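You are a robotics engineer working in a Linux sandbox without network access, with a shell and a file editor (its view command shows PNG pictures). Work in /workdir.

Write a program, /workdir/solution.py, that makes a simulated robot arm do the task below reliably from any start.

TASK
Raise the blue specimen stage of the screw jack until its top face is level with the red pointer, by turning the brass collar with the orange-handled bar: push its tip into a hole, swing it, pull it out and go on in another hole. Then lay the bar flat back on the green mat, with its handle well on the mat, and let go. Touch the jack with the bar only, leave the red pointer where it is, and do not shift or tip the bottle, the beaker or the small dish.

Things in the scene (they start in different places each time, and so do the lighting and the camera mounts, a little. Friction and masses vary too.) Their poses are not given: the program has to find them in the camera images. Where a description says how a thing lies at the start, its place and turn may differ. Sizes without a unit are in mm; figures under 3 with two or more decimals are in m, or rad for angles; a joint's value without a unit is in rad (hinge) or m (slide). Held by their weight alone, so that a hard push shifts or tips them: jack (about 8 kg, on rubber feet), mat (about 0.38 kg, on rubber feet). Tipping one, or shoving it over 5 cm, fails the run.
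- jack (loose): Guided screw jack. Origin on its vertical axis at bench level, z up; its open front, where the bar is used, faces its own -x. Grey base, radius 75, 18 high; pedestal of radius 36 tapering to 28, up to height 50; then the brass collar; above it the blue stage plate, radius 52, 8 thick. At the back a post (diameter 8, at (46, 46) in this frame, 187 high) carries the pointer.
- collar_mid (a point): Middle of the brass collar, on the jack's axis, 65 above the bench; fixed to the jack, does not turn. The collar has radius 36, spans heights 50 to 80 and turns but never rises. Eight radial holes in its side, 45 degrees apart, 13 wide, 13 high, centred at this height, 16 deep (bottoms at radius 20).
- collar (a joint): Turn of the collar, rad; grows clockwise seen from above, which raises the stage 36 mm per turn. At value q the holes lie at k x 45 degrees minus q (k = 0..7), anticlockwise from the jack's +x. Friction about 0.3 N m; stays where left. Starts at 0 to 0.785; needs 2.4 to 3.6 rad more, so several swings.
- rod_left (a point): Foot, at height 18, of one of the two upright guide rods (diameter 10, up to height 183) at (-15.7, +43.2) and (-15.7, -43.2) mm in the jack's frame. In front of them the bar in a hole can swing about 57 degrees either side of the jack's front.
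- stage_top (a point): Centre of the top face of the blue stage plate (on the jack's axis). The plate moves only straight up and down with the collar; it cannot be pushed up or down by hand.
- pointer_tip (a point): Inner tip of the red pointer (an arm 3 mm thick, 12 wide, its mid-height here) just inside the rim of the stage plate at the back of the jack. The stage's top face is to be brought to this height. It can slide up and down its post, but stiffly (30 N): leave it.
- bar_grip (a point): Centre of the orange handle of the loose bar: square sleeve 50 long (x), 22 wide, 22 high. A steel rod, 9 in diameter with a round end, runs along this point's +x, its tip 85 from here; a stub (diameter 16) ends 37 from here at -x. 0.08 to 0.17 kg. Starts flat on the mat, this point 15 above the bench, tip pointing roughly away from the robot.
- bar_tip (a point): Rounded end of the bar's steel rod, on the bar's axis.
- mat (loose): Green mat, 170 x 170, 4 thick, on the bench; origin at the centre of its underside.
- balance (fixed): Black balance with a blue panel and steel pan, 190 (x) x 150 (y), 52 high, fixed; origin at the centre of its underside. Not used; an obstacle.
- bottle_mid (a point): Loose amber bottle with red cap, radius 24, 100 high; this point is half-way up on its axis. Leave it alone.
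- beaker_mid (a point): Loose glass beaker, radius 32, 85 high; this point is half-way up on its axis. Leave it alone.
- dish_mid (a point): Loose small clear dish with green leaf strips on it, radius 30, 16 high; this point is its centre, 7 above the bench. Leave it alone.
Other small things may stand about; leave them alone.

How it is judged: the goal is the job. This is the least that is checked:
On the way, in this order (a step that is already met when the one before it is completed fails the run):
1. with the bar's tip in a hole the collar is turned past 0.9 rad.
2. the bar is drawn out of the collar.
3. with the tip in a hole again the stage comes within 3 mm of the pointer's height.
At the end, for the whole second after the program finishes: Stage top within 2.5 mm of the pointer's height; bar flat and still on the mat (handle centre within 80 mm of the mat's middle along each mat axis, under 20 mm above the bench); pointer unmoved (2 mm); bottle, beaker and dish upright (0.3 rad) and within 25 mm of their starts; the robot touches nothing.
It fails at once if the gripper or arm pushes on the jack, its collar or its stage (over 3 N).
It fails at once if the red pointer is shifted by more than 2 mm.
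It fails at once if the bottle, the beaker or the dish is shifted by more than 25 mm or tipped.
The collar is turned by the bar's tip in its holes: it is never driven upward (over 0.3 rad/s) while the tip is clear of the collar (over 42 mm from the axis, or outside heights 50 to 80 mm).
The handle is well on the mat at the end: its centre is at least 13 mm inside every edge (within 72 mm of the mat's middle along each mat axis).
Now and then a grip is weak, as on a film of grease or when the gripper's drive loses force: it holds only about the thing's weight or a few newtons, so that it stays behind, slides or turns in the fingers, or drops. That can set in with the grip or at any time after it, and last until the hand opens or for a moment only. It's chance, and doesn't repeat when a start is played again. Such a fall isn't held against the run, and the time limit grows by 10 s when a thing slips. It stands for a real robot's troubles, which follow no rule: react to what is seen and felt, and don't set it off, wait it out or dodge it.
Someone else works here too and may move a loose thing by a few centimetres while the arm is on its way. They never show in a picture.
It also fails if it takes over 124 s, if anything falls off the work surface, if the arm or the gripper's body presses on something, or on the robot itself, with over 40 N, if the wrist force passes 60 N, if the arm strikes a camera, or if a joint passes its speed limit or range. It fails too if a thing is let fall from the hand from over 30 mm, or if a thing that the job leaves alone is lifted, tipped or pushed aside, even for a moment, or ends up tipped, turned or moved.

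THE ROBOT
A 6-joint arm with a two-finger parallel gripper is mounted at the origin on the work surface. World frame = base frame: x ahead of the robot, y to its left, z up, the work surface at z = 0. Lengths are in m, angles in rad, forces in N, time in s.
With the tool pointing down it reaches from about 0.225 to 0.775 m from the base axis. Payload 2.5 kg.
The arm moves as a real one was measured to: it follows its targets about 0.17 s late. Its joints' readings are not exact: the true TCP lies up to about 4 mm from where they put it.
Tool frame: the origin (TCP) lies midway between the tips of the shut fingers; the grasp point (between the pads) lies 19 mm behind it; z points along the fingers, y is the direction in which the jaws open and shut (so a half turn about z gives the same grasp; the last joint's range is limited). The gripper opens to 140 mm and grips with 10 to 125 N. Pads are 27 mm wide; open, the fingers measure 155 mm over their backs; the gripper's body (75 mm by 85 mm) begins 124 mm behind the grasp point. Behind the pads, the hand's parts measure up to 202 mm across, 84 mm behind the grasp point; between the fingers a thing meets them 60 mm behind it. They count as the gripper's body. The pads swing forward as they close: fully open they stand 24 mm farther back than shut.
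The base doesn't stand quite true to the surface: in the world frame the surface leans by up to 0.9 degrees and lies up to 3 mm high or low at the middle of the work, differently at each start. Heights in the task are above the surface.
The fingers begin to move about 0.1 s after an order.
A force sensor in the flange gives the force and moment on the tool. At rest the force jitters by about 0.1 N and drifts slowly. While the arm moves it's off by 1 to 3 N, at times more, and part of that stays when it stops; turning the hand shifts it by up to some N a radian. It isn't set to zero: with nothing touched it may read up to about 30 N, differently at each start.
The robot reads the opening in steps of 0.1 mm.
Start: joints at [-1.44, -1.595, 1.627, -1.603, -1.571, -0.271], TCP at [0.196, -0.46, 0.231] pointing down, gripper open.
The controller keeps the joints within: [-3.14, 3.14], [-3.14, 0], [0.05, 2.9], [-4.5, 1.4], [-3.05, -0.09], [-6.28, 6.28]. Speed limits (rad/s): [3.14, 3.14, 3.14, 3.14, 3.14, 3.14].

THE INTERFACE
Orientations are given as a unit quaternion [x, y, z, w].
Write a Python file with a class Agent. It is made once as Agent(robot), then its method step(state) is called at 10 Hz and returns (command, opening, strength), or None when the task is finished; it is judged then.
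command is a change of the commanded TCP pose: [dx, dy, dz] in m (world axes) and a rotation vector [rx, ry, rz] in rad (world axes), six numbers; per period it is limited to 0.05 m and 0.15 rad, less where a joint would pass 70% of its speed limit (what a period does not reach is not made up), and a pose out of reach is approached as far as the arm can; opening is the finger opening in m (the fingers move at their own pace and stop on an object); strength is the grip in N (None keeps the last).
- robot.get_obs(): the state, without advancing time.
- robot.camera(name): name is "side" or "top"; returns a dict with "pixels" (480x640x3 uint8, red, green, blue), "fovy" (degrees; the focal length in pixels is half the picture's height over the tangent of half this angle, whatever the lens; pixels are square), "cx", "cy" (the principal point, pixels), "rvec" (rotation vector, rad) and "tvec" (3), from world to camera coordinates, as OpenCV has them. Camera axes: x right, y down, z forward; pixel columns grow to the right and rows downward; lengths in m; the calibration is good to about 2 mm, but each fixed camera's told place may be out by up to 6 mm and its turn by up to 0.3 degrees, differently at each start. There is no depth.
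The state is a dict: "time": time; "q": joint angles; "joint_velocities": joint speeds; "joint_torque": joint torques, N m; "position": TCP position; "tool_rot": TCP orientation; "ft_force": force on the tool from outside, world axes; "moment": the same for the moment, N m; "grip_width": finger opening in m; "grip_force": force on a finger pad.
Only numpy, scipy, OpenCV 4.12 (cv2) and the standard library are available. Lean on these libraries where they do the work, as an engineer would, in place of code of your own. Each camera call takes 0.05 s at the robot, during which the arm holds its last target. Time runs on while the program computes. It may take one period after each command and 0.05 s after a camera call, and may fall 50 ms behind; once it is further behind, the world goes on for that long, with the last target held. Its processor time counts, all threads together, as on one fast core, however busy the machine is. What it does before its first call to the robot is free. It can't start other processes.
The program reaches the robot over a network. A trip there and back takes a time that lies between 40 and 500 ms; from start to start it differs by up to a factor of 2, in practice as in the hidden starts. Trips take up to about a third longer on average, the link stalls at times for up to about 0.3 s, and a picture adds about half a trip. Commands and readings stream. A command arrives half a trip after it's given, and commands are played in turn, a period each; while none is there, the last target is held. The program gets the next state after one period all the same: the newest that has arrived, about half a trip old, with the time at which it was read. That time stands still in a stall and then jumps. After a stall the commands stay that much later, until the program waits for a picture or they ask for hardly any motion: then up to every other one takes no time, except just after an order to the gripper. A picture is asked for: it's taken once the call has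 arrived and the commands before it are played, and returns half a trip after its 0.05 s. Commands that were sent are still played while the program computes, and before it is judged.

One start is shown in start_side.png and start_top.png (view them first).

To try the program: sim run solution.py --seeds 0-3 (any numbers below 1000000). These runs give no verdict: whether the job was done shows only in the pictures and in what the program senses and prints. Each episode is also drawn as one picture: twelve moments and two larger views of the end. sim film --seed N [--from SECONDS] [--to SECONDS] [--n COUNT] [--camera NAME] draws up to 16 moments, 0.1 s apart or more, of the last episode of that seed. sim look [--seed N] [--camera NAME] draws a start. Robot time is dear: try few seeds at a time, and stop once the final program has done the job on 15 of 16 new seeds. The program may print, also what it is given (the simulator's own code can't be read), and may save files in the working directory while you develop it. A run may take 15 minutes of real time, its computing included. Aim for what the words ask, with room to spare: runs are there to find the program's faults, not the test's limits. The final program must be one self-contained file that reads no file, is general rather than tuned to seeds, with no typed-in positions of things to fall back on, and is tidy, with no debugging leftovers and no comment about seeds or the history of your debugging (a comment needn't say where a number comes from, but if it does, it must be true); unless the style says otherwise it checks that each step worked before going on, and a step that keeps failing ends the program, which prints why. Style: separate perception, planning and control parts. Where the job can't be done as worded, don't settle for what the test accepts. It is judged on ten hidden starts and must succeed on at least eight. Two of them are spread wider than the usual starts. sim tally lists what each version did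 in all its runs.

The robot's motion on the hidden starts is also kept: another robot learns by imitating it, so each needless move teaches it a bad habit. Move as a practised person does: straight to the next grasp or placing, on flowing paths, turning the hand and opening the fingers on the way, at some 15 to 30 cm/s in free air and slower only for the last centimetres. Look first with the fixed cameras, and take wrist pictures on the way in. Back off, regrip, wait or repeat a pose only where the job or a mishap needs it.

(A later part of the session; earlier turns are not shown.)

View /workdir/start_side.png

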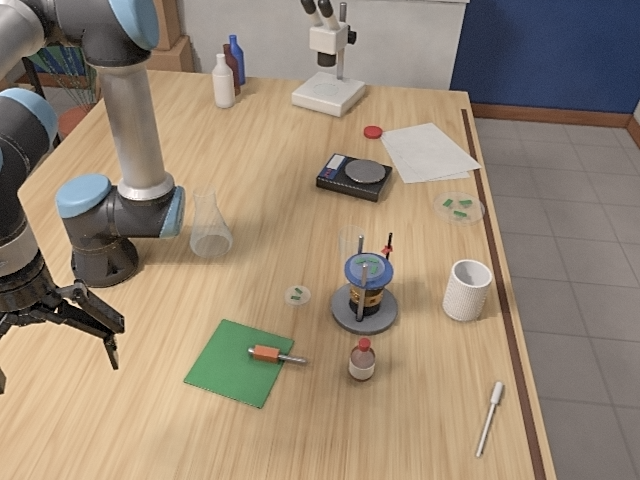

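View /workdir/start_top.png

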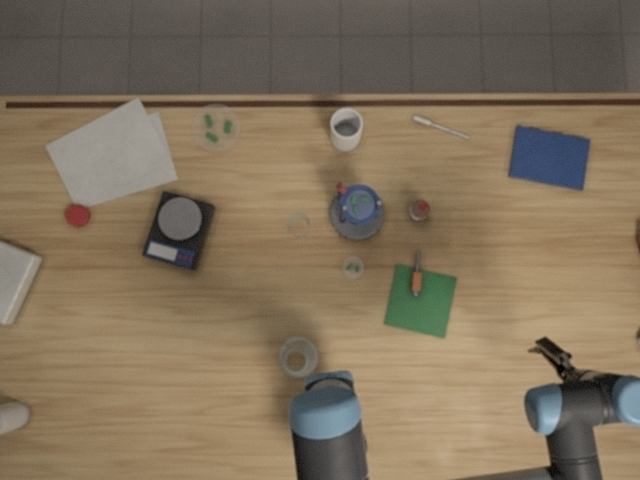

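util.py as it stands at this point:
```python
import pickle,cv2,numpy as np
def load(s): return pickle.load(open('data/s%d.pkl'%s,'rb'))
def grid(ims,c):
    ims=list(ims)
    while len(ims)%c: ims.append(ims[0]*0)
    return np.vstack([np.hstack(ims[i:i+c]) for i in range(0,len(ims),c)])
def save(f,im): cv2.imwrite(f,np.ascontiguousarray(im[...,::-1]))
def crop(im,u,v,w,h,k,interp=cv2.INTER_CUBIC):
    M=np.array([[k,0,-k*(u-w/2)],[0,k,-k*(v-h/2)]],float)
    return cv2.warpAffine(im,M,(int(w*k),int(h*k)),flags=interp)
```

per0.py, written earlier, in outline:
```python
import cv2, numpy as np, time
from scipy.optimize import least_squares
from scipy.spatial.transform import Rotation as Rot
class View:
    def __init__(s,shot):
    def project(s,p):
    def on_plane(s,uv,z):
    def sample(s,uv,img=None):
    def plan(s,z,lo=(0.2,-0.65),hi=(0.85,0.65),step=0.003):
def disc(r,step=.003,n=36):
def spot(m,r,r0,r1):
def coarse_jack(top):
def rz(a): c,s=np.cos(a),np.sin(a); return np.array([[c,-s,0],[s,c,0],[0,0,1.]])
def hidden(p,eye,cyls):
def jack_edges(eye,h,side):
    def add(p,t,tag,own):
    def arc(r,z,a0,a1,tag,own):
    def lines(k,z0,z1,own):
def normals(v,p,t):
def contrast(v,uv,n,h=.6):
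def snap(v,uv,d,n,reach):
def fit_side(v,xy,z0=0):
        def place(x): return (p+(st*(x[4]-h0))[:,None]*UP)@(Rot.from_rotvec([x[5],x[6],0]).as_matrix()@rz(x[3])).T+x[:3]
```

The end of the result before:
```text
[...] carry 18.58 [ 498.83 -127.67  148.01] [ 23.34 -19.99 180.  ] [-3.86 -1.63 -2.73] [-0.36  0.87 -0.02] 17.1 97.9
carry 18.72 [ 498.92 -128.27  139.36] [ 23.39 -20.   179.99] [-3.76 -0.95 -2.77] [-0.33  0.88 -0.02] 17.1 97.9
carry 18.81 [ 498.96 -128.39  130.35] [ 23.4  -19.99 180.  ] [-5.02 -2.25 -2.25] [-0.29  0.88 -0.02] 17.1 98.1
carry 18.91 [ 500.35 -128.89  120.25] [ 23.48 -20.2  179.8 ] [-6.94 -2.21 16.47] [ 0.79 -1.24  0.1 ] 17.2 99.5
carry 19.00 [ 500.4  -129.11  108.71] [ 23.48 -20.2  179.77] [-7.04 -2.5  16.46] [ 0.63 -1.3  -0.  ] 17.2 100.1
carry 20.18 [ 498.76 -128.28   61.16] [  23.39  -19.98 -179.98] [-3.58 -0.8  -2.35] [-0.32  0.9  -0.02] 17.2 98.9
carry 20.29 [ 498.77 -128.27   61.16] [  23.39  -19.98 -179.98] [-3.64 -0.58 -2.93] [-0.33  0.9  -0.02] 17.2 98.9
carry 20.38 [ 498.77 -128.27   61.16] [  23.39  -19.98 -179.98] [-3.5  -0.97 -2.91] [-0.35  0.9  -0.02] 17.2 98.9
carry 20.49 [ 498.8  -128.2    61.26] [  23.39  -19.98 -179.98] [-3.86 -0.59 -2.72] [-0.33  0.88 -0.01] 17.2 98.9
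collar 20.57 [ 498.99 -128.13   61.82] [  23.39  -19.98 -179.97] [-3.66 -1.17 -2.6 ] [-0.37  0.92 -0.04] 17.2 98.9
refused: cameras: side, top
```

```bash
cd /workdir; cat > t5.py <<'E'
from util import *; from per0 import *
log,pics=pickle.load(open('e1.pkl','rb'))
def fk(q):
    T=np.eye(4);out=[]
    for t,d,a,al in zip(q,[.1625,0,0,.1333,.0997,.0996],[0,-.425,-.3922,0,0,0],[np.pi/2,0,0,np.pi/2,-np.pi/2,0]):
        c,s,ca,sa=np.cos(t),np.sin(t),np.cos(al),np.sin(al);T=T@np.array([[c,-s*ca,s*sa,a*c],[s,c*ca,-c*sa,a*s],[0,sa,ca,d],[0,0,0,1]]);out.append(T)
    return out
st=pics[1]['st'];F=fk(st['q'])[-1];print(F,st['position'],Rot.from_quat(st['tool_rot']).as_matrix())
def line(im,v,P,c,k,w,h,col=(0,255,0)):
    q=(v.project(P)-c+(w/2,h/2))*k; cv2.polylines(im,[np.round(q*16).astype(np.int32)],False,col,1,cv2.LINE_AA,4)
a=[];b=[]
for d in pics[1:]:
    st=d['st'];R=Rot.from_quat(st['tool_rot']).as_matrix();p=st['position'];W=lambda P:np.array(P)*1e-3@R.T+p
    v=View(d['side']);c=v.project(W([0,0,-40]));im=crop(v.rgb,*c,64,70,10);im=(255*(im/255.)**.7).astype(np.uint8)
    w=max(st['grip_width']*500,11)
    for y in(-w-7,-w,w,w+7): line(im,v,W([[-13.5,y,-65],[-13.5,y,0],[13.5,y,0],[13.5,y,-65]]),c,10,64,70,(0,255,0) if y>0 else (255,255,0))
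    a.append(im)
    v=View(d['top']);c=v.project(W([0,0,-170]));im=crop(v.rgb,*c,128,128,5);im=(255*(im/255.)**.7).astype(np.uint8);t=np.linspace(0,6.3,40)
    for z,r in((-150,40),(-230,38),(-280,38)): line(im,v,W(np.c_[r*np.cos(t),r*np.sin(t),z+0*t]),c,5,128,128)
    b.append(im)
save('z.png',grid(a,3));save('z2.png',grid(b,3))
E
python3 t5.py
```

View /workdir/z.png

View /workdir/z2.png

```text
[[-1.54708675e-02  9.39582622e-01 -3.41972438e-01 -3.76166051e-01]
 [ 9.99880319e-01  1.45379612e-02 -5.29107032e-03 -2.62908677e-01]
 [ 1.84302086e-07 -3.42013368e-01 -9.39695087e-01  2.74821139e-01]
 [ 0.00000000e+00  0.00000000e+00  0.00000000e+00  1.00000000e+00]] [0.45958752 0.26490442 0.04601158] [[ 9.39582622e-01  1.54708675e-02  3.41972438e-01]
 [ 1.45379612e-02 -9.99880319e-01  5.29107032e-03]
 [ 3.42013368e-01  1.84302085e-07 -9.39695087e-01]]
```

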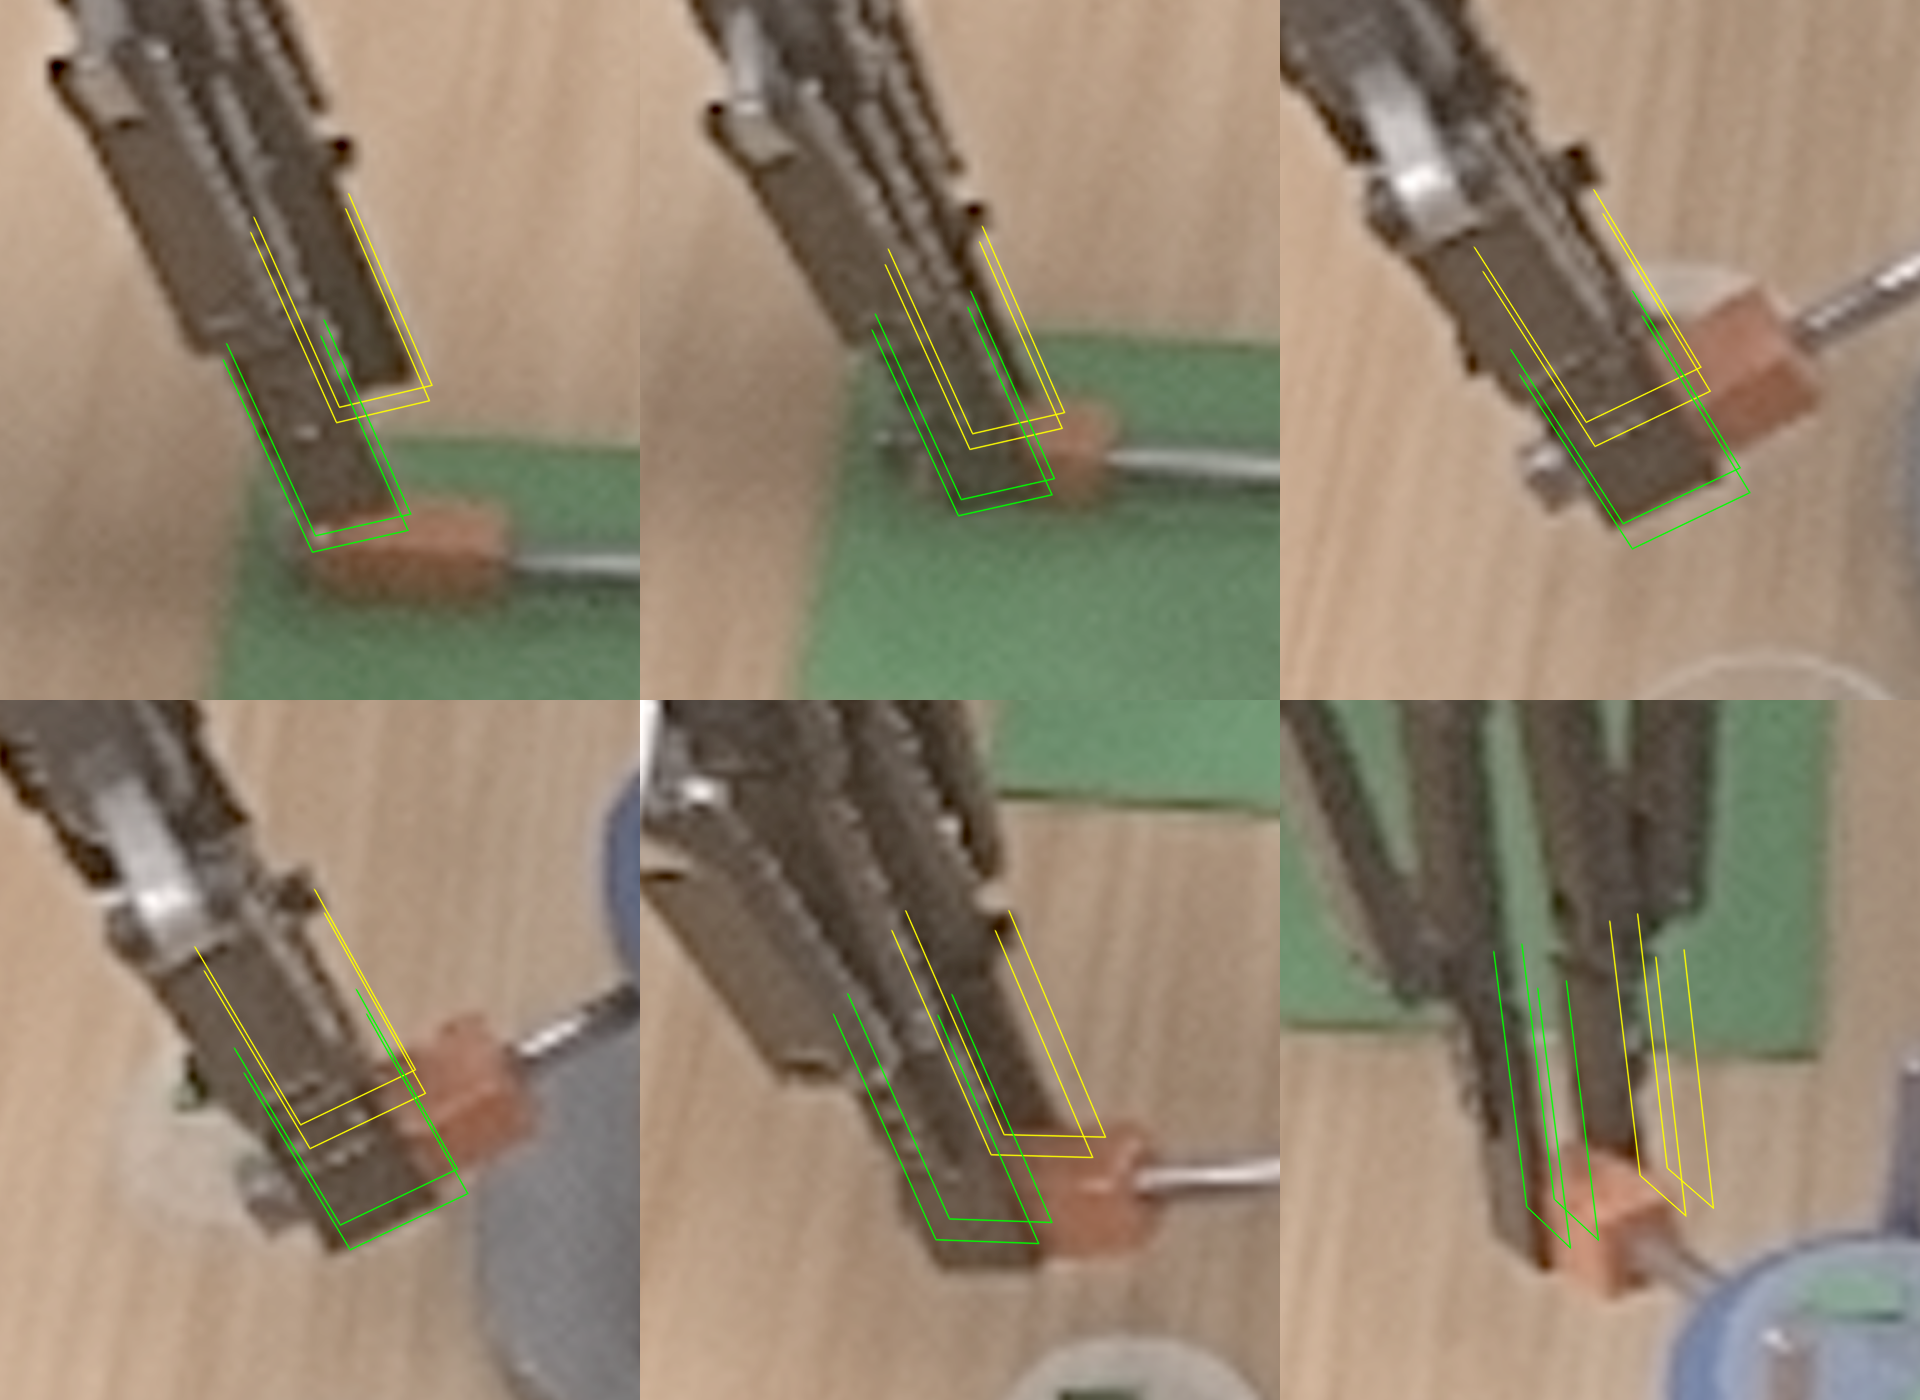

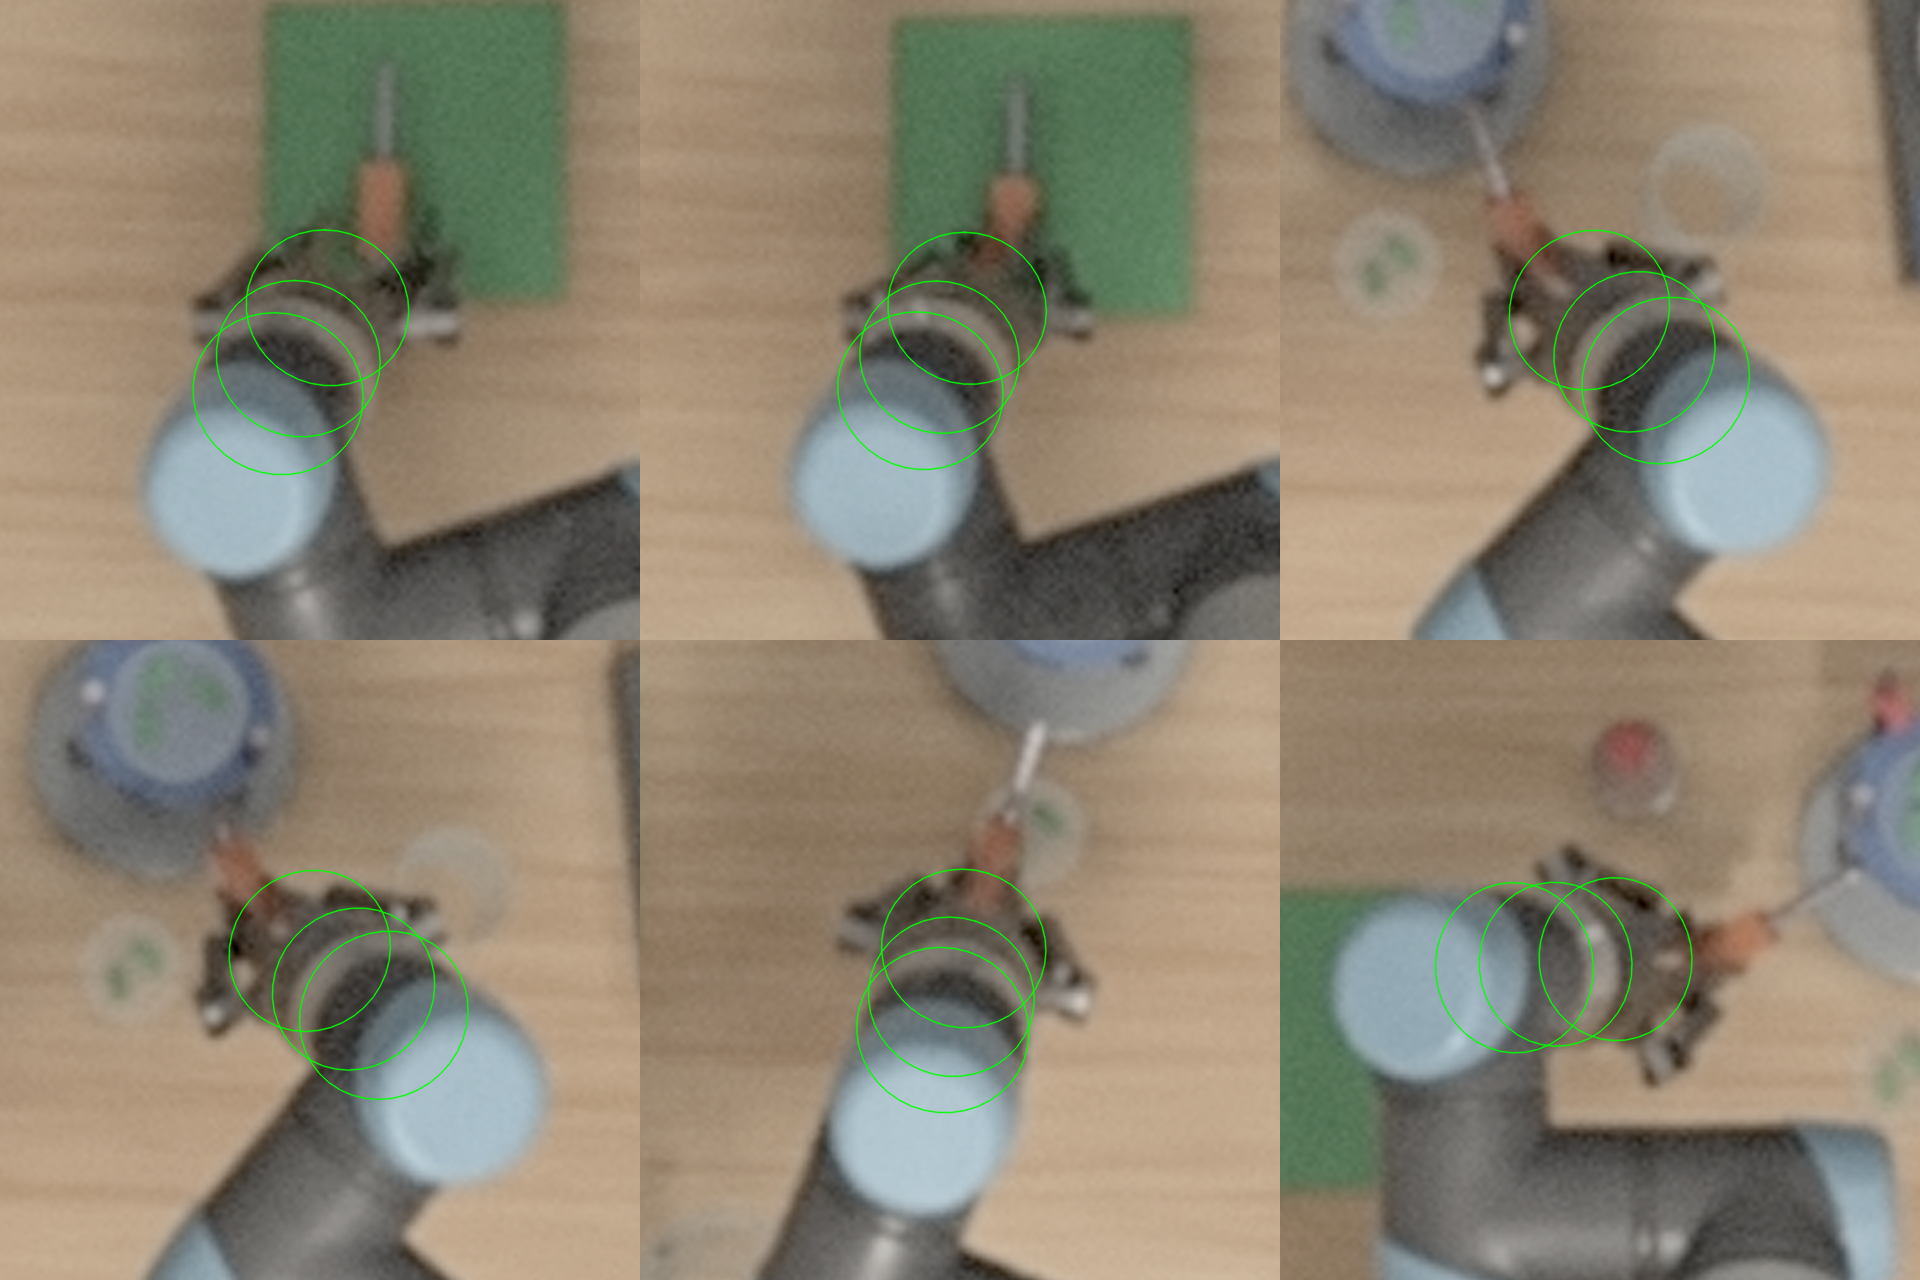

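```bash
cd /workdir; mkdir -p src; cat > src/a_head.py <<'E'
"""Raise the stage of a screw jack to its pointer with a loose bar, then put the bar back.

Perception  fits solid models of the things, and of the robot's own hand, to the edges in the
            two fixed cameras' pictures.  The hand in the picture ties the cameras to the arm.
Planning    chooses holes, strokes and paths.
Control     streams the paths to the arm, watching force and grip.
Task        runs the steps in order, checks each and recovers from a slipped or lost bar.

Lengths are in m and angles in rad.  Poses are 4x4 matrices.
"""
from collections import namedtuple

import cv2
import numpy as np
from scipy.optimize import least_squares
from scipy.spatial.transform import Rotation

# ======================================================================================
# Geometry
# ======================================================================================

UP = np.array([0.0, 0.0, 1.0])
PERIOD = 0.1

COLLAR_HEIGHT, COLLAR_RADIUS = 0.065, 0.036
HOLE_PITCH, HOLE_WIDTH = np.pi / 4, 0.013
LEAD = 0.036 / (2 * np.pi)      # rise of the stage per rad of the collar
STAGE_AT_ZERO = 0.124           # height of the stage's top at collar value 0, as measured
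BAR_TIP, BAR_STUB, HANDLE_HALF = 0.085, 0.037, 0.011
MAT_HALF, MAT_THICKNESS = 0.085, 0.004
PAD_HALF = 0.0135

# A grip is the TCP's place along and above the bar's axis and the hand's backward lean.
# Leaning back keeps the wrist clear of the jack and lets the top camera see the bar.
GRIP = np.array([0.003, -0.002, np.radians(20)])


class Failure(Exception):
    """The job cannot go on."""


def pose(position=(0, 0, 0), yaw=0.0, pitch=0.0, roll=0.0):
    """A frame turned about z, then its own y (positive dips its x axis), then its own x."""
    frame = np.eye(4)
    frame[:3, :3] = Rotation.from_euler("ZYX", (yaw, pitch, roll)).as_matrix()
    frame[:3, 3] = position
    return frame


def carry(frame, points):
    """Points given in a frame (or a stack of frames), in world coordinates."""
    return points @ np.swapaxes(frame[..., :3, :3], -1, -2) + frame[..., None, :3, 3]


def shifted(frame, offset):
    moved = frame.copy()
    moved[:3, 3] += offset
    return moved


def heading_of(vector):
    return np.arctan2(vector[1], vector[0])


def along(heading):
    return np.array([np.cos(heading), np.sin(heading), 0.0])


def wrap(angle, period=2 * np.pi):
    return (angle + period / 2) % period - period / 2


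def unit(vectors):
    return vectors / np.maximum(np.linalg.norm(vectors, axis=-1, keepdims=True), 1e-12)


def tool_in_bar(grip):
    return pose((grip[0], 0, grip[1]), pitch=-grip[2], roll=np.pi)


def bar_in_tool(grip):
    return np.linalg.inv(tool_in_bar(grip))


E
cat > src/b_vision.py <<'E'
# ======================================================================================
# Perception: pictures, solid models and fitting
# ======================================================================================

LINEAR_LIGHT = ((np.arange(256) / 255) ** 2.2).astype(np.float32)
EDGE_SPACING = 0.003


class View:
    """One picture with its calibration and the hand's pose at that moment."""

    def __init__(self, name, shot, tool, opening):
        self.name, self.tool, self.opening = name, tool, opening
        pixels = shot["pixels"]
        self.size = np.array(pixels.shape[1::-1])
        self.focal = self.size[1] / 2 / np.tan(np.radians(shot["fovy"]) / 2)
        self.centre = np.array([shot["cx"], shot["cy"]])
        self.rotation = Rotation.from_rotvec(np.array(shot["rvec"])).as_matrix()
        self.offset = np.array(shot["tvec"], float)
        self.eye = -self.rotation.T @ self.offset
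        self.light = LINEAR_LIGHT[pixels]
        self.log = np.log(pixels.astype(np.float32) + 8)

        # Colours as ratios to the bench's, which cancels the tint and strength of the light.
        bench = self.sample(self.log, self.project(bench_grid(0.0, 0.02)))
        red, green, blue = cv2.split(self.log - np.median(bench.reshape(-1, 3), axis=0))
        warm, yellow = red - green, green - blue
        self.tints = {
            "dark": np.clip(-(red + green + blue) / 3, 0, 1),
            "grey": np.clip(-(warm + yellow) / 0.25, 0, 1),
            "blue": np.clip(-(warm + yellow + 0.35) / 0.25, 0, 1),
            "green": np.clip(np.minimum(-warm - 0.2, yellow + 0.2) / 0.15, 0, 1),
            "orange": np.clip(np.minimum((warm - 0.06) / 0.15, (yellow + 0.1) / 0.1), 0, 1),
            "red": np.clip((warm - yellow - 0.15) / 0.3, 0, 1) * (warm > 0),
        }

    def project(self, points, error=None):
        """Pixels of world points; error is the camera's sideways shift (2) and turn (2)."""
        local = points @ self.rotation.T + self.offset
        if error is None:
            return self.focal * local[..., :2] / local[..., 2:] + self.centre
        return self.focal * ((local[..., :2] + error[:2]) / local[..., 2:] + error[2:]) + self.centre

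    def on_level(self, pixel, height, error):
        """The point at a given height that shows at a pixel."""
        ray = np.r_[(pixel - self.centre) / self.focal - error[2:], 1] @ self.rotation
        eye = self.eye - np.r_[error[:2], 0] @ self.rotation
        return eye + ray * (height - eye[2]) / ray[2]

    def shows(self, pixels, margin=3):
        return ((pixels > margin) & (pixels < self.size - 1 - margin)).all(axis=-1)

    @staticmethod
    def sample(image, pixels, method=cv2.INTER_LINEAR):
        grid = pixels.astype(np.float32).reshape(-1, pixels.shape[-2], 2)
        values = cv2.remap(image, grid, None, method, borderMode=cv2.BORDER_REPLICATE)
        return values.reshape(pixels.shape[:-1] + image.shape[2:])

    def edge_score(self, pixels, normals, tint=None):
        """How well outlines (..., n, 2) lie on edges; with a tint, on edges of that colour."""
        if tint:
            inner, outer = (self.sample(self.tints[tint], pixels + k * normals) for k in (-1.2, 1.2))
            return ((inner - outer) * self.shows(pixels)).mean(axis=-1)
        inner, outer = (self.sample(self.log, pixels + k * normals) for k in (-0.7, 0.7))
        return (np.sqrt(np.linalg.norm(inner - outer, axis=-1)) * self.shows(pixels)).mean(axis=-1)

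    def nearest_edges(self, pixels, normals, reach):
        """Sub-pixel places of the picture's edges near an outline, and a weight for each."""
        steps = np.arange(-reach - 0.75, reach + 0.76, 0.25)
        lines = pixels[:, None] + steps[:, None] * normals[:, None]
        tangents = normals[:, None, ::-1] * (1, -1)
        profile = sum(self.sample(self.light, lines + k * tangents, cv2.INTER_CUBIC) for k in (-0.8, 0, 0.8)) / 3
        profile /= np.sqrt(np.maximum(profile.mean(axis=(1, 2), keepdims=True), 0.01))
        slope = np.linalg.norm(profile[:, 4:] - profile[:, :-4], axis=-1)
        before, middle, after, steps = slope[:, :-2], slope[:, 1:-1], slope[:, 2:], steps[3:-3]
        merit = ((middle >= before) & (middle > after)) * np.sqrt(middle) * np.exp(-(steps / reach) ** 2)
        best = np.arange(len(pixels)), merit.argmax(axis=1)
        bend = np.minimum(before[best] - 2 * middle[best] + after[best], -1e-6)
        offsets = steps[best[1]] + np.clip(0.125 * (before[best] - after[best]) / bend, -0.25, 0.25)
        weights = np.clip(middle[best] / (0.2 if self.name == "side" else 0.08), 0, 1) * (merit[best] > 0)
        return pixels + offsets[:, None] * normals, weights


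GRID_STEP = 0.003


def bench_grid(height, step=GRID_STEP, x=(0.18, 0.82), y=(-0.66, 0.66)):
    """A level grid of points, by default over all of the bench that the arm works on."""
    return np.stack(np.meshgrid(np.arange(*x, step), np.arange(*y, step), [height], indexing="ij"), -1)[:, :, 0]


def ring_mean(plan, inner, outer):
    """The mean of a bench-grid map over a ring round each of its points."""
    count = int(outer / GRID_STEP) + 1
    radius = GRID_STEP * np.hypot(*np.mgrid[-count:count + 1, -count:count + 1])
    kernel = ((radius >= inner) & (radius < outer)).astype(np.float32)
    return cv2.filter2D(plan, -1, kernel / kernel.sum())


def peak(grid, score):
    index = np.unravel_index(score.argmax(), score.shape)
    return grid[index], score[index]


def segment(start, end):
    count = max(int(np.linalg.norm(end - start) / EDGE_SPACING), 2)
    share = (np.arange(count)[:, None] + 0.5) / count
    return start + share * (end - start), np.tile(unit(end - start), (count, 1))


def ray_span(start, direction, low, high):
    """Where rays enter and leave the slab between two coordinates."""
    direction = np.where(np.abs(direction) < 1e-9, 1e-9, direction)
    first, second = (low - start) / direction, (high - start) / direction
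    return np.minimum(first, second), np.maximum(first, second)


class Box:
    """An axis-aligned box.  Edges are "outline", "all" that face the camera, or None."""

    def __init__(self, x, y, z, edges="outline"):
        self.low, self.high = np.sort([x, y, z], axis=1).T
        self.middle, self.edges = (self.low + self.high) / 2, edges

    def outline(self, eye):
        corners = np.array([self.low, self.high])
        facing = np.array([eye < self.low, eye > self.high])
        for a, b, c in ((0, 1, 2), (1, 2, 0), (2, 0, 1)):
            for i, j in np.ndindex(2, 2):
                faces = int(facing[i, b]) + int(facing[j, c])
                if faces == 1 or (faces == 2 and self.edges == "all"):
                    ends = corners.copy()
                    ends[:, b], ends[:, c] = corners[i, b], corners[j, c]
                    yield segment(*ends)

    def blocks(self, starts, directions, margin):
        enter, leave = ray_span(starts, directions, self.low - margin, self.high + margin)
        return np.maximum(enter.max(axis=1), 0) < leave.min(axis=1)


class Cylinder:
    """A cylinder along a frame axis.  Edges lists its "sides" and its "low" and "high" rims."""

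    def __init__(self, radius, span, centre=(0, 0), axis=2, edges="sides low high", bevel=0.0):
        self.radius, self.span, self.centre = radius, span, np.array(centre, float)
        self.edges, self.inset = edges, 0.3 * bevel
        self.axes = np.roll(np.eye(3), 2 - axis, axis=0)
        self.middle = np.r_[centre, np.mean(span)] @ self.axes

    def outline(self, eye):
        eye = self.axes @ eye
        towards = heading_of(eye[:2] - self.centre)
        middle = np.r_[self.centre, 0]
        if "sides" in self.edges:
            for side in (-1, 1):
                foot = middle + self.radius * along(towards + side * np.pi / 2)
                yield [part @ self.axes for part in segment(foot + self.span[0] * UP, foot + self.span[1] * UP)]
        for rim, level, outward in (("low", self.span[0], -1), ("high", self.span[1], 1)):
            if rim in self.edges:
                angles = np.linspace(-1.45, 1.45, max(int(2.9 * self.radius / EDGE_SPACING), 5))
                angles += towards + np.pi * ((eye[2] - level) * outward > 0)
                radial = np.c_[np.cos(angles), np.sin(angles), 0 * angles]
                points = middle + (self.radius - self.inset) * radial + (level - outward * self.inset) * UP
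                yield points @ self.axes, np.cross(UP, radial) @ self.axes

    def blocks(self, starts, directions, margin):
        starts, directions = starts @ self.axes.T, directions @ self.axes.T
        enter, leave = ray_span(starts[:, 2], directions[:, 2], self.span[0] - margin, self.span[1] + margin)
        enter = np.maximum(enter, 0)
        starts, directions = starts[:, :2] - self.centre, directions[:, :2]
        closest = -(starts * directions).sum(axis=1) / np.maximum((directions ** 2).sum(axis=1), 1e-12)
        closest = np.clip(closest, enter, np.maximum(enter, leave))[:, None]
        return (enter < leave) & (np.linalg.norm(starts + closest * directions, axis=1) < self.radius + margin)


# A rigid model: solids(view) lists its solids and place(scene, view) gives its pose.
# A scene is a dict of the numbers that place all the models and correct the two cameras.
Model = namedtuple("Model", "solids place")


class Outline:
    """The edge points of a model that one camera can see past the given models."""

    def __init__(self, model, view, scene, blockers=(), only=slice(None)):
        self.model, self.view = model, view
        frame = model.place(scene, view)
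        eye = np.linalg.solve(frame, np.r_[view.eye, 1])[:3]
        pieces = [(points, tangents, np.tile(solid.middle, (len(points), 1)), np.full(len(points), id(solid)))
                  for solid in model.solids(view)[only] if solid.edges for points, tangents in solid.outline(eye)]
        points, tangents, middles, owners = (np.concatenate(part) for part in zip(*pieces))

        world = carry(frame, points)
        rays = unit(view.eye - world)
        seen = np.ones(len(points), bool)
        for other in {model, *blockers}:
            inverse = np.linalg.inv(other.place(scene, view))
            starts, directions = carry(inverse, world + 0.004 * rays), rays @ inverse[:3, :3].T
            for solid in other.solids(view):
                seen &= ~solid.blocks(starts, directions, 0.0015) | (owners == id(solid))
        self.points, self.tangents, self.middles = points[seen], tangents[seen], middles[seen]

    def pixels(self, scene):
        return self.view.project(carry(self.model.place(scene, self.view), self.points), scene[self.view.name])

    def drawn(self, scene, frames=None):
        """Pixels and outward normals, at the scene's pose or at a stack of poses."""
        frames = self.model.place(scene, self.view) if frames is None else frames
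        pixels, ahead, middles = (self.view.project(carry(frames, points), scene[self.view.name])
                                  for points in (self.points, self.points + 1e-4 * self.tangents, self.middles))
        normals = unit(ahead - pixels)[..., ::-1] * (1, -1)
        return pixels, normals * np.sign((normals * (pixels - middles)).sum(axis=-1, keepdims=True))

    def best_shift(self, scene, reach, tint=None):
        """The shift in pixels that lays the outline best on the picture, and its score."""
        pixels, normals = self.drawn(scene)
        shifts = np.mgrid[-reach:reach + 1, -reach:reach + 1].reshape(2, -1).T
        return peak(shifts, self.view.edge_score(pixels + shifts[:, None], normals, tint))

    def scores(self, scene, key, values, tint=None):
        """The outline's score for each of several values of one entry of the scene."""
        frames = np.array([self.model.place({**scene, key: value}, self.view) for value in values])
        return self.view.edge_score(*self.drawn(scene, frames), tint)


def fit(scene, priors, sightings, blockers, reaches=(2.0, 1.25, 1.0)):
    """Adjusts scene entries until the outlines of the sighted (model, view) pairs meet the edges.

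    priors maps each entry to adjust to its expected value and spread.  Returns, for each
    sighting, the share of its outline that has an edge under it.
    """
    sizes = [np.size(scene[key]) for key in priors]
    expected, spread = (np.concatenate([np.broadcast_to(prior[i], size) for prior, size in zip(priors.values(), sizes)])
                        for i in (0, 1))

    def unpack(scaled):
        values = np.split(expected + scaled * spread, np.cumsum(sizes)[:-1])
        return {**scene, **{key: value if len(value) > 1 else value[0] for key, value in zip(priors, values)}}

    def misses(trial, outline, targets, normals):
        return ((outline.pixels(trial) - targets) * normals).sum(axis=1)

    scaled = (np.hstack([scene[key] for key in priors]) - expected) / spread
    for reach in reaches:
        matches = []
        for model, view in sightings:
            outline = Outline(model, view, scene, blockers)
            pixels, normals = outline.drawn(scene)
            targets, weights = view.nearest_edges(pixels, normals, reach) if len(pixels) else (pixels, np.zeros(0))
            matches.append((outline, targets, normals, weights * view.shows(pixels)))

        def residuals(scaled):
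            trial = unpack(scaled)
            miss = np.concatenate([misses(trial, *match[:3]) for match in matches])
            weights = np.concatenate([match[3] for match in matches])
            return np.r_[1.5 * weights * miss / (1 + (miss / 0.5) ** 2) ** 0.25, scaled]

        scaled = least_squares(residuals, scaled, max_nfev=3).x
        scene.update(unpack(scaled))
    return [np.sum((np.abs(misses(scene, *match[:3])) < 0.7) * (match[3] > 0.3)) / max(len(match[3]), 1)
            for match in matches]


E
cat > src/c_models.py <<'E'
# ======================================================================================
# Perception: the things in the scene
# ======================================================================================

def jack_frame(scene, view=None):
    """The jack's own frame.  Its "size" takes up any bias in where edges appear."""
    frame = pose(scene["collar"], 0.0, *scene["lean"]) @ pose(yaw=scene["heading"])
    frame[:3, :3] *= scene["size"]
    return shifted(frame, -COLLAR_HEIGHT * frame[:3, 2])


def raised(frame, height):
    return shifted(frame, height * frame[:3, 2])


def jack_solids(view):
    uprights = "sides" if view.name == "side" else None
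    return [Cylinder(0.075, (0.0, 0.018), edges="low high", bevel=0.003),
            Cylinder(0.036, (0.018, 0.020), edges=uprights and "low"),
            Cylinder(COLLAR_RADIUS, (0.050, 0.080), edges=uprights and "low"),
            Cylinder(0.005, (0.026, 0.183), (-0.0157, 0.0432), edges=uprights),
            Cylinder(0.005, (0.026, 0.183), (-0.0157, -0.0432), edges=uprights),
            Cylinder(0.004, (0.020, 0.187), (0.046, 0.046), edges=uprights)]


def finger_solids(view):
    """The two finger tips, then the linkage and the body, which only hide things."""
    inner = max(view.opening / 2, FINGER['held'])
    tip = -0.024 * (view.opening / 0.14) ** 2
    width = (-PAD_HALF, PAD_HALF)
    return [Box(width, (side * inner, side * (inner + FINGER['t'])), (tip - 0.065, tip)) for side in (-1, 1)] + [
        Box((-0.0175, 0.0175), (-inner - 0.03, inner + 0.03), (-0.10, -0.058), None),
        Box((-0.0175, 0.0175), (-inner - 0.055, inner + 0.055), (-0.16, -0.09), None),
        Cylinder(0.04, (-0.36, -0.145), edges=None)]


FINGER = dict(held=0.010, t=0.007)
BAR_SOLIDS = [Box((-0.025, 0.025), (-HANDLE_HALF, HANDLE_HALF), (-HANDLE_HALF, HANDLE_HALF)),
              Cylinder(0.0045, (0.025, BAR_TIP - 0.003), axis=0, edges="sides"),
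              Cylinder(0.008, (-BAR_STUB, -0.025), axis=0, edges=None)]
POINTER_SOLIDS = [Box((0.046, 0.058), (-0.006, 0.006), (-0.0015, 0.0015)),
                  Box((0.057, 0.073), (-0.008, 0.008), (-0.0015, 0.0015))]
CAP=[Cylinder(0.037, (-0.395, -0.37), edges="low high")]

JACK = Model(jack_solids, jack_frame)
STAGE = Model(lambda view: [Cylinder(0.052, (-0.008, 0.0), edges="low high", bevel=0.001)],
              lambda scene, view: raised(jack_frame(scene), scene["stage"]))
POINTER = Model(lambda view: POINTER_SOLIDS,
                lambda scene, view: raised(jack_frame(scene), scene["pointer"]) @ pose(yaw=np.pi / 4))
MAT = Model(lambda view: [Box((-MAT_HALF, MAT_HALF), (-MAT_HALF, MAT_HALF), (-0.002, 0.0))],
            lambda scene, view: pose(scene["mat"], scene["mat_heading"]))
LOOSE_BAR = Model(lambda view: BAR_SOLIDS, lambda scene, view: pose(scene["bar"], *scene["bar_angles"]))
HELD_BAR = Model(lambda view: BAR_SOLIDS, lambda scene, view: view.tool @ bar_in_tool(scene["grip"]))
FINGERS = Model(finger_solids, lambda scene, view: view.tool)
WRIST_CAP = Model(lambda view: CAP, lambda scene, view: view.tool)

CAMERA_PRIOR = (0.0, (0.003, 0.003, 0.0025, 0.0025))


def plan_view(view, scene, tint, grid):
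    return view.sample(view.tints[tint], view.project(grid, scene[view.name]))


def turn_camera(scene, view, shift):
    scene[view.name] = scene[view.name] + np.r_[0, 0, shift / view.focal]


def spot_jack(scene, side, top, blockers=()):
    """A rough pose of the jack: a blue disc on a grey one from above, the rest from the side."""
    grid = bench_grid(0.018)
    grey, blue = plan_view(top, scene, "grey", grid), plan_view(top, scene, "blue", bench_grid(0.13))
    place, score = peak(grid, ring_mean(grey, 0, 0.072) - ring_mean(grey, 0.082, 0.1)
                        + ring_mean(blue, 0, 0.05) - ring_mean(blue, 0.06, 0.085))
    if score < 0.7:
        raise Failure("the jack is not in sight")
    scene["collar"] = np.r_[place[:2], COLLAR_HEIGHT]
    shift, _ = Outline(JACK, side, scene, (STAGE, *blockers), slice(3)).best_shift(scene, 12)
    trial = dict(scene)
    turn_camera(trial, side, shift)
    headings = heading_of(place) + np.arange(-1.0, 1.0, 0.02)
    scene["heading"], _ = peak(headings, Outline(JACK, side, trial, (), slice(3, None)).scores(trial, "heading", headings))
    heights = np.arange(0.115, 0.16, 0.001)
    scene["stage"], _ = peak(heights, Outline(STAGE, side, trial, (JACK,)).scores(trial, "stage", heights))
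    return shift


def jack_priors(scene):
    return {"collar": (np.r_[scene["collar"][:2], COLLAR_HEIGHT], (0.02, 0.02, 0.004)), "heading": (scene["heading"], 0.1),
            "lean": (0.0, (0.007, 0.003)), "size": (1.0, 0.01), "stage": (scene["stage"], 0.01)}


E
cat > dev.py <<'E'
import glob
from util import *
exec(''.join(open(f).read() for f in sorted(glob.glob('/workdir/src/[a-d]_*.py'))))
np.set_printoptions(precision=4,suppress=True,linewidth=200)
def toolof(st):
    T=np.eye(4);T[:3,:3]=Rotation.from_quat(st['tool_rot']).as_matrix();T[:3,3]=st['position'];return T
def mk(n,shot,st):
    v=View(n,shot,toolof(st),st['grip_width']);v.rgb=shot['pixels'];return v
def first(s):
    D=load(s);return [mk(n,D[n][0],D['st']) for n in('side','top')]
def blank(): return dict(side=np.zeros(4),top=np.zeros(4),lean=np.zeros(2),size=1.,heading=0.,stage=.126)
def draw(v,scene,models,p,w,h,k,blockers=None):
    c=v.project(np.array(p),scene[v.name]);im=crop(v.rgb,*c,w,h,k)
    for m in models:
        for q in Outline(m,v,scene,models if blockers is None else blockers).pixels(scene): cv2.circle(im,tuple(np.round((q-c+(w/2,h/2))*k).astype(int).tolist()),1,(0,255,255),-1)
    return im
E
cat > t6.py <<'E'
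from dev import *
import time
X={};R={};tint=[]
for s in range(16):
    t=time.time();side,top=first(s);t1=time.time();sc=blank();turn_camera(sc,side,spot_jack(sc,side,top));t2=time.time()
    q=fit(sc,{'side':CAMERA_PRIOR,'top':CAMERA_PRIOR,**jack_priors(sc)},[(m,v) for m in(JACK,STAGE) for v in(side,top)],(JACK,STAGE))
    print(s,sc['collar'],np.array([sc['heading'],*sc['lean'],sc['size'],sc['stage']]),np.round(q,2),np.round([t1-t,t2-t1,time.time()-t2],2));X[s]=sc
    for v in(side,top):
      for mn,m in(('J',JACK),('S',STAGE)):
        for i,so in enumerate(m.solids(v)):
            if not so.edges: continue
            o=Outline(m,v,sc,(JACK,STAGE),slice(i,i+1));p,n=o.drawn(sc)
            if not len(p): continue
            tg,w=v.nearest_edges(p,n,1.25);r=((tg-p)*n).sum(1)
            for nm,k in(('up',n[:,1]<-.6),('dn',n[:,1]>.6),('l',n[:,0]<-.8),('r',n[:,0]>.8)):
                k=k&(w>.3)
                if k.sum()>4:R.setdefault((v.name,mn,i,nm),[]).append(np.median(r[k]))
    if s in(2,6,10,13):
        for v in(side,top): tint.append(cv2.resize(np.hstack([np.dstack([v.tints[k] for k in ks]) for ks in(('orange','green','blue'),('red','dark','grey'))]),None,fx=.75,fy=.75)*255)
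for k in sorted(R):print(k,len(R[k]),np.round(np.mean(R[k]),2),np.round(np.std(R[k]),2))
pickle.dump(X,open('X.pkl','wb'));save('z.png',grid(tint,2).astype(np.uint8))
E
python3 t6.py
```

View /workdir/z.png

```text
Traceback (most recent call last):
  File "/workdir/t6.py", line 5, in <module>
    t=time.time();side,top=first(s);t1=time.time();sc=blank();turn_camera(sc,side,spot_jack(sc,side,top));t2=time.time()
                                                                                  ~~~~~~~~~^^^^^^^^^^^^^
  File "<string>", line 427, in spot_jack
  File "<string>", line 306, in scores
  File "<string>", line 148, in edge_score
  File "<string>", line 148, in <genexpr>
  File "<string>", line 139, in sample
ValueError: cannot reshape array of size 0 into shape (0,2)
```

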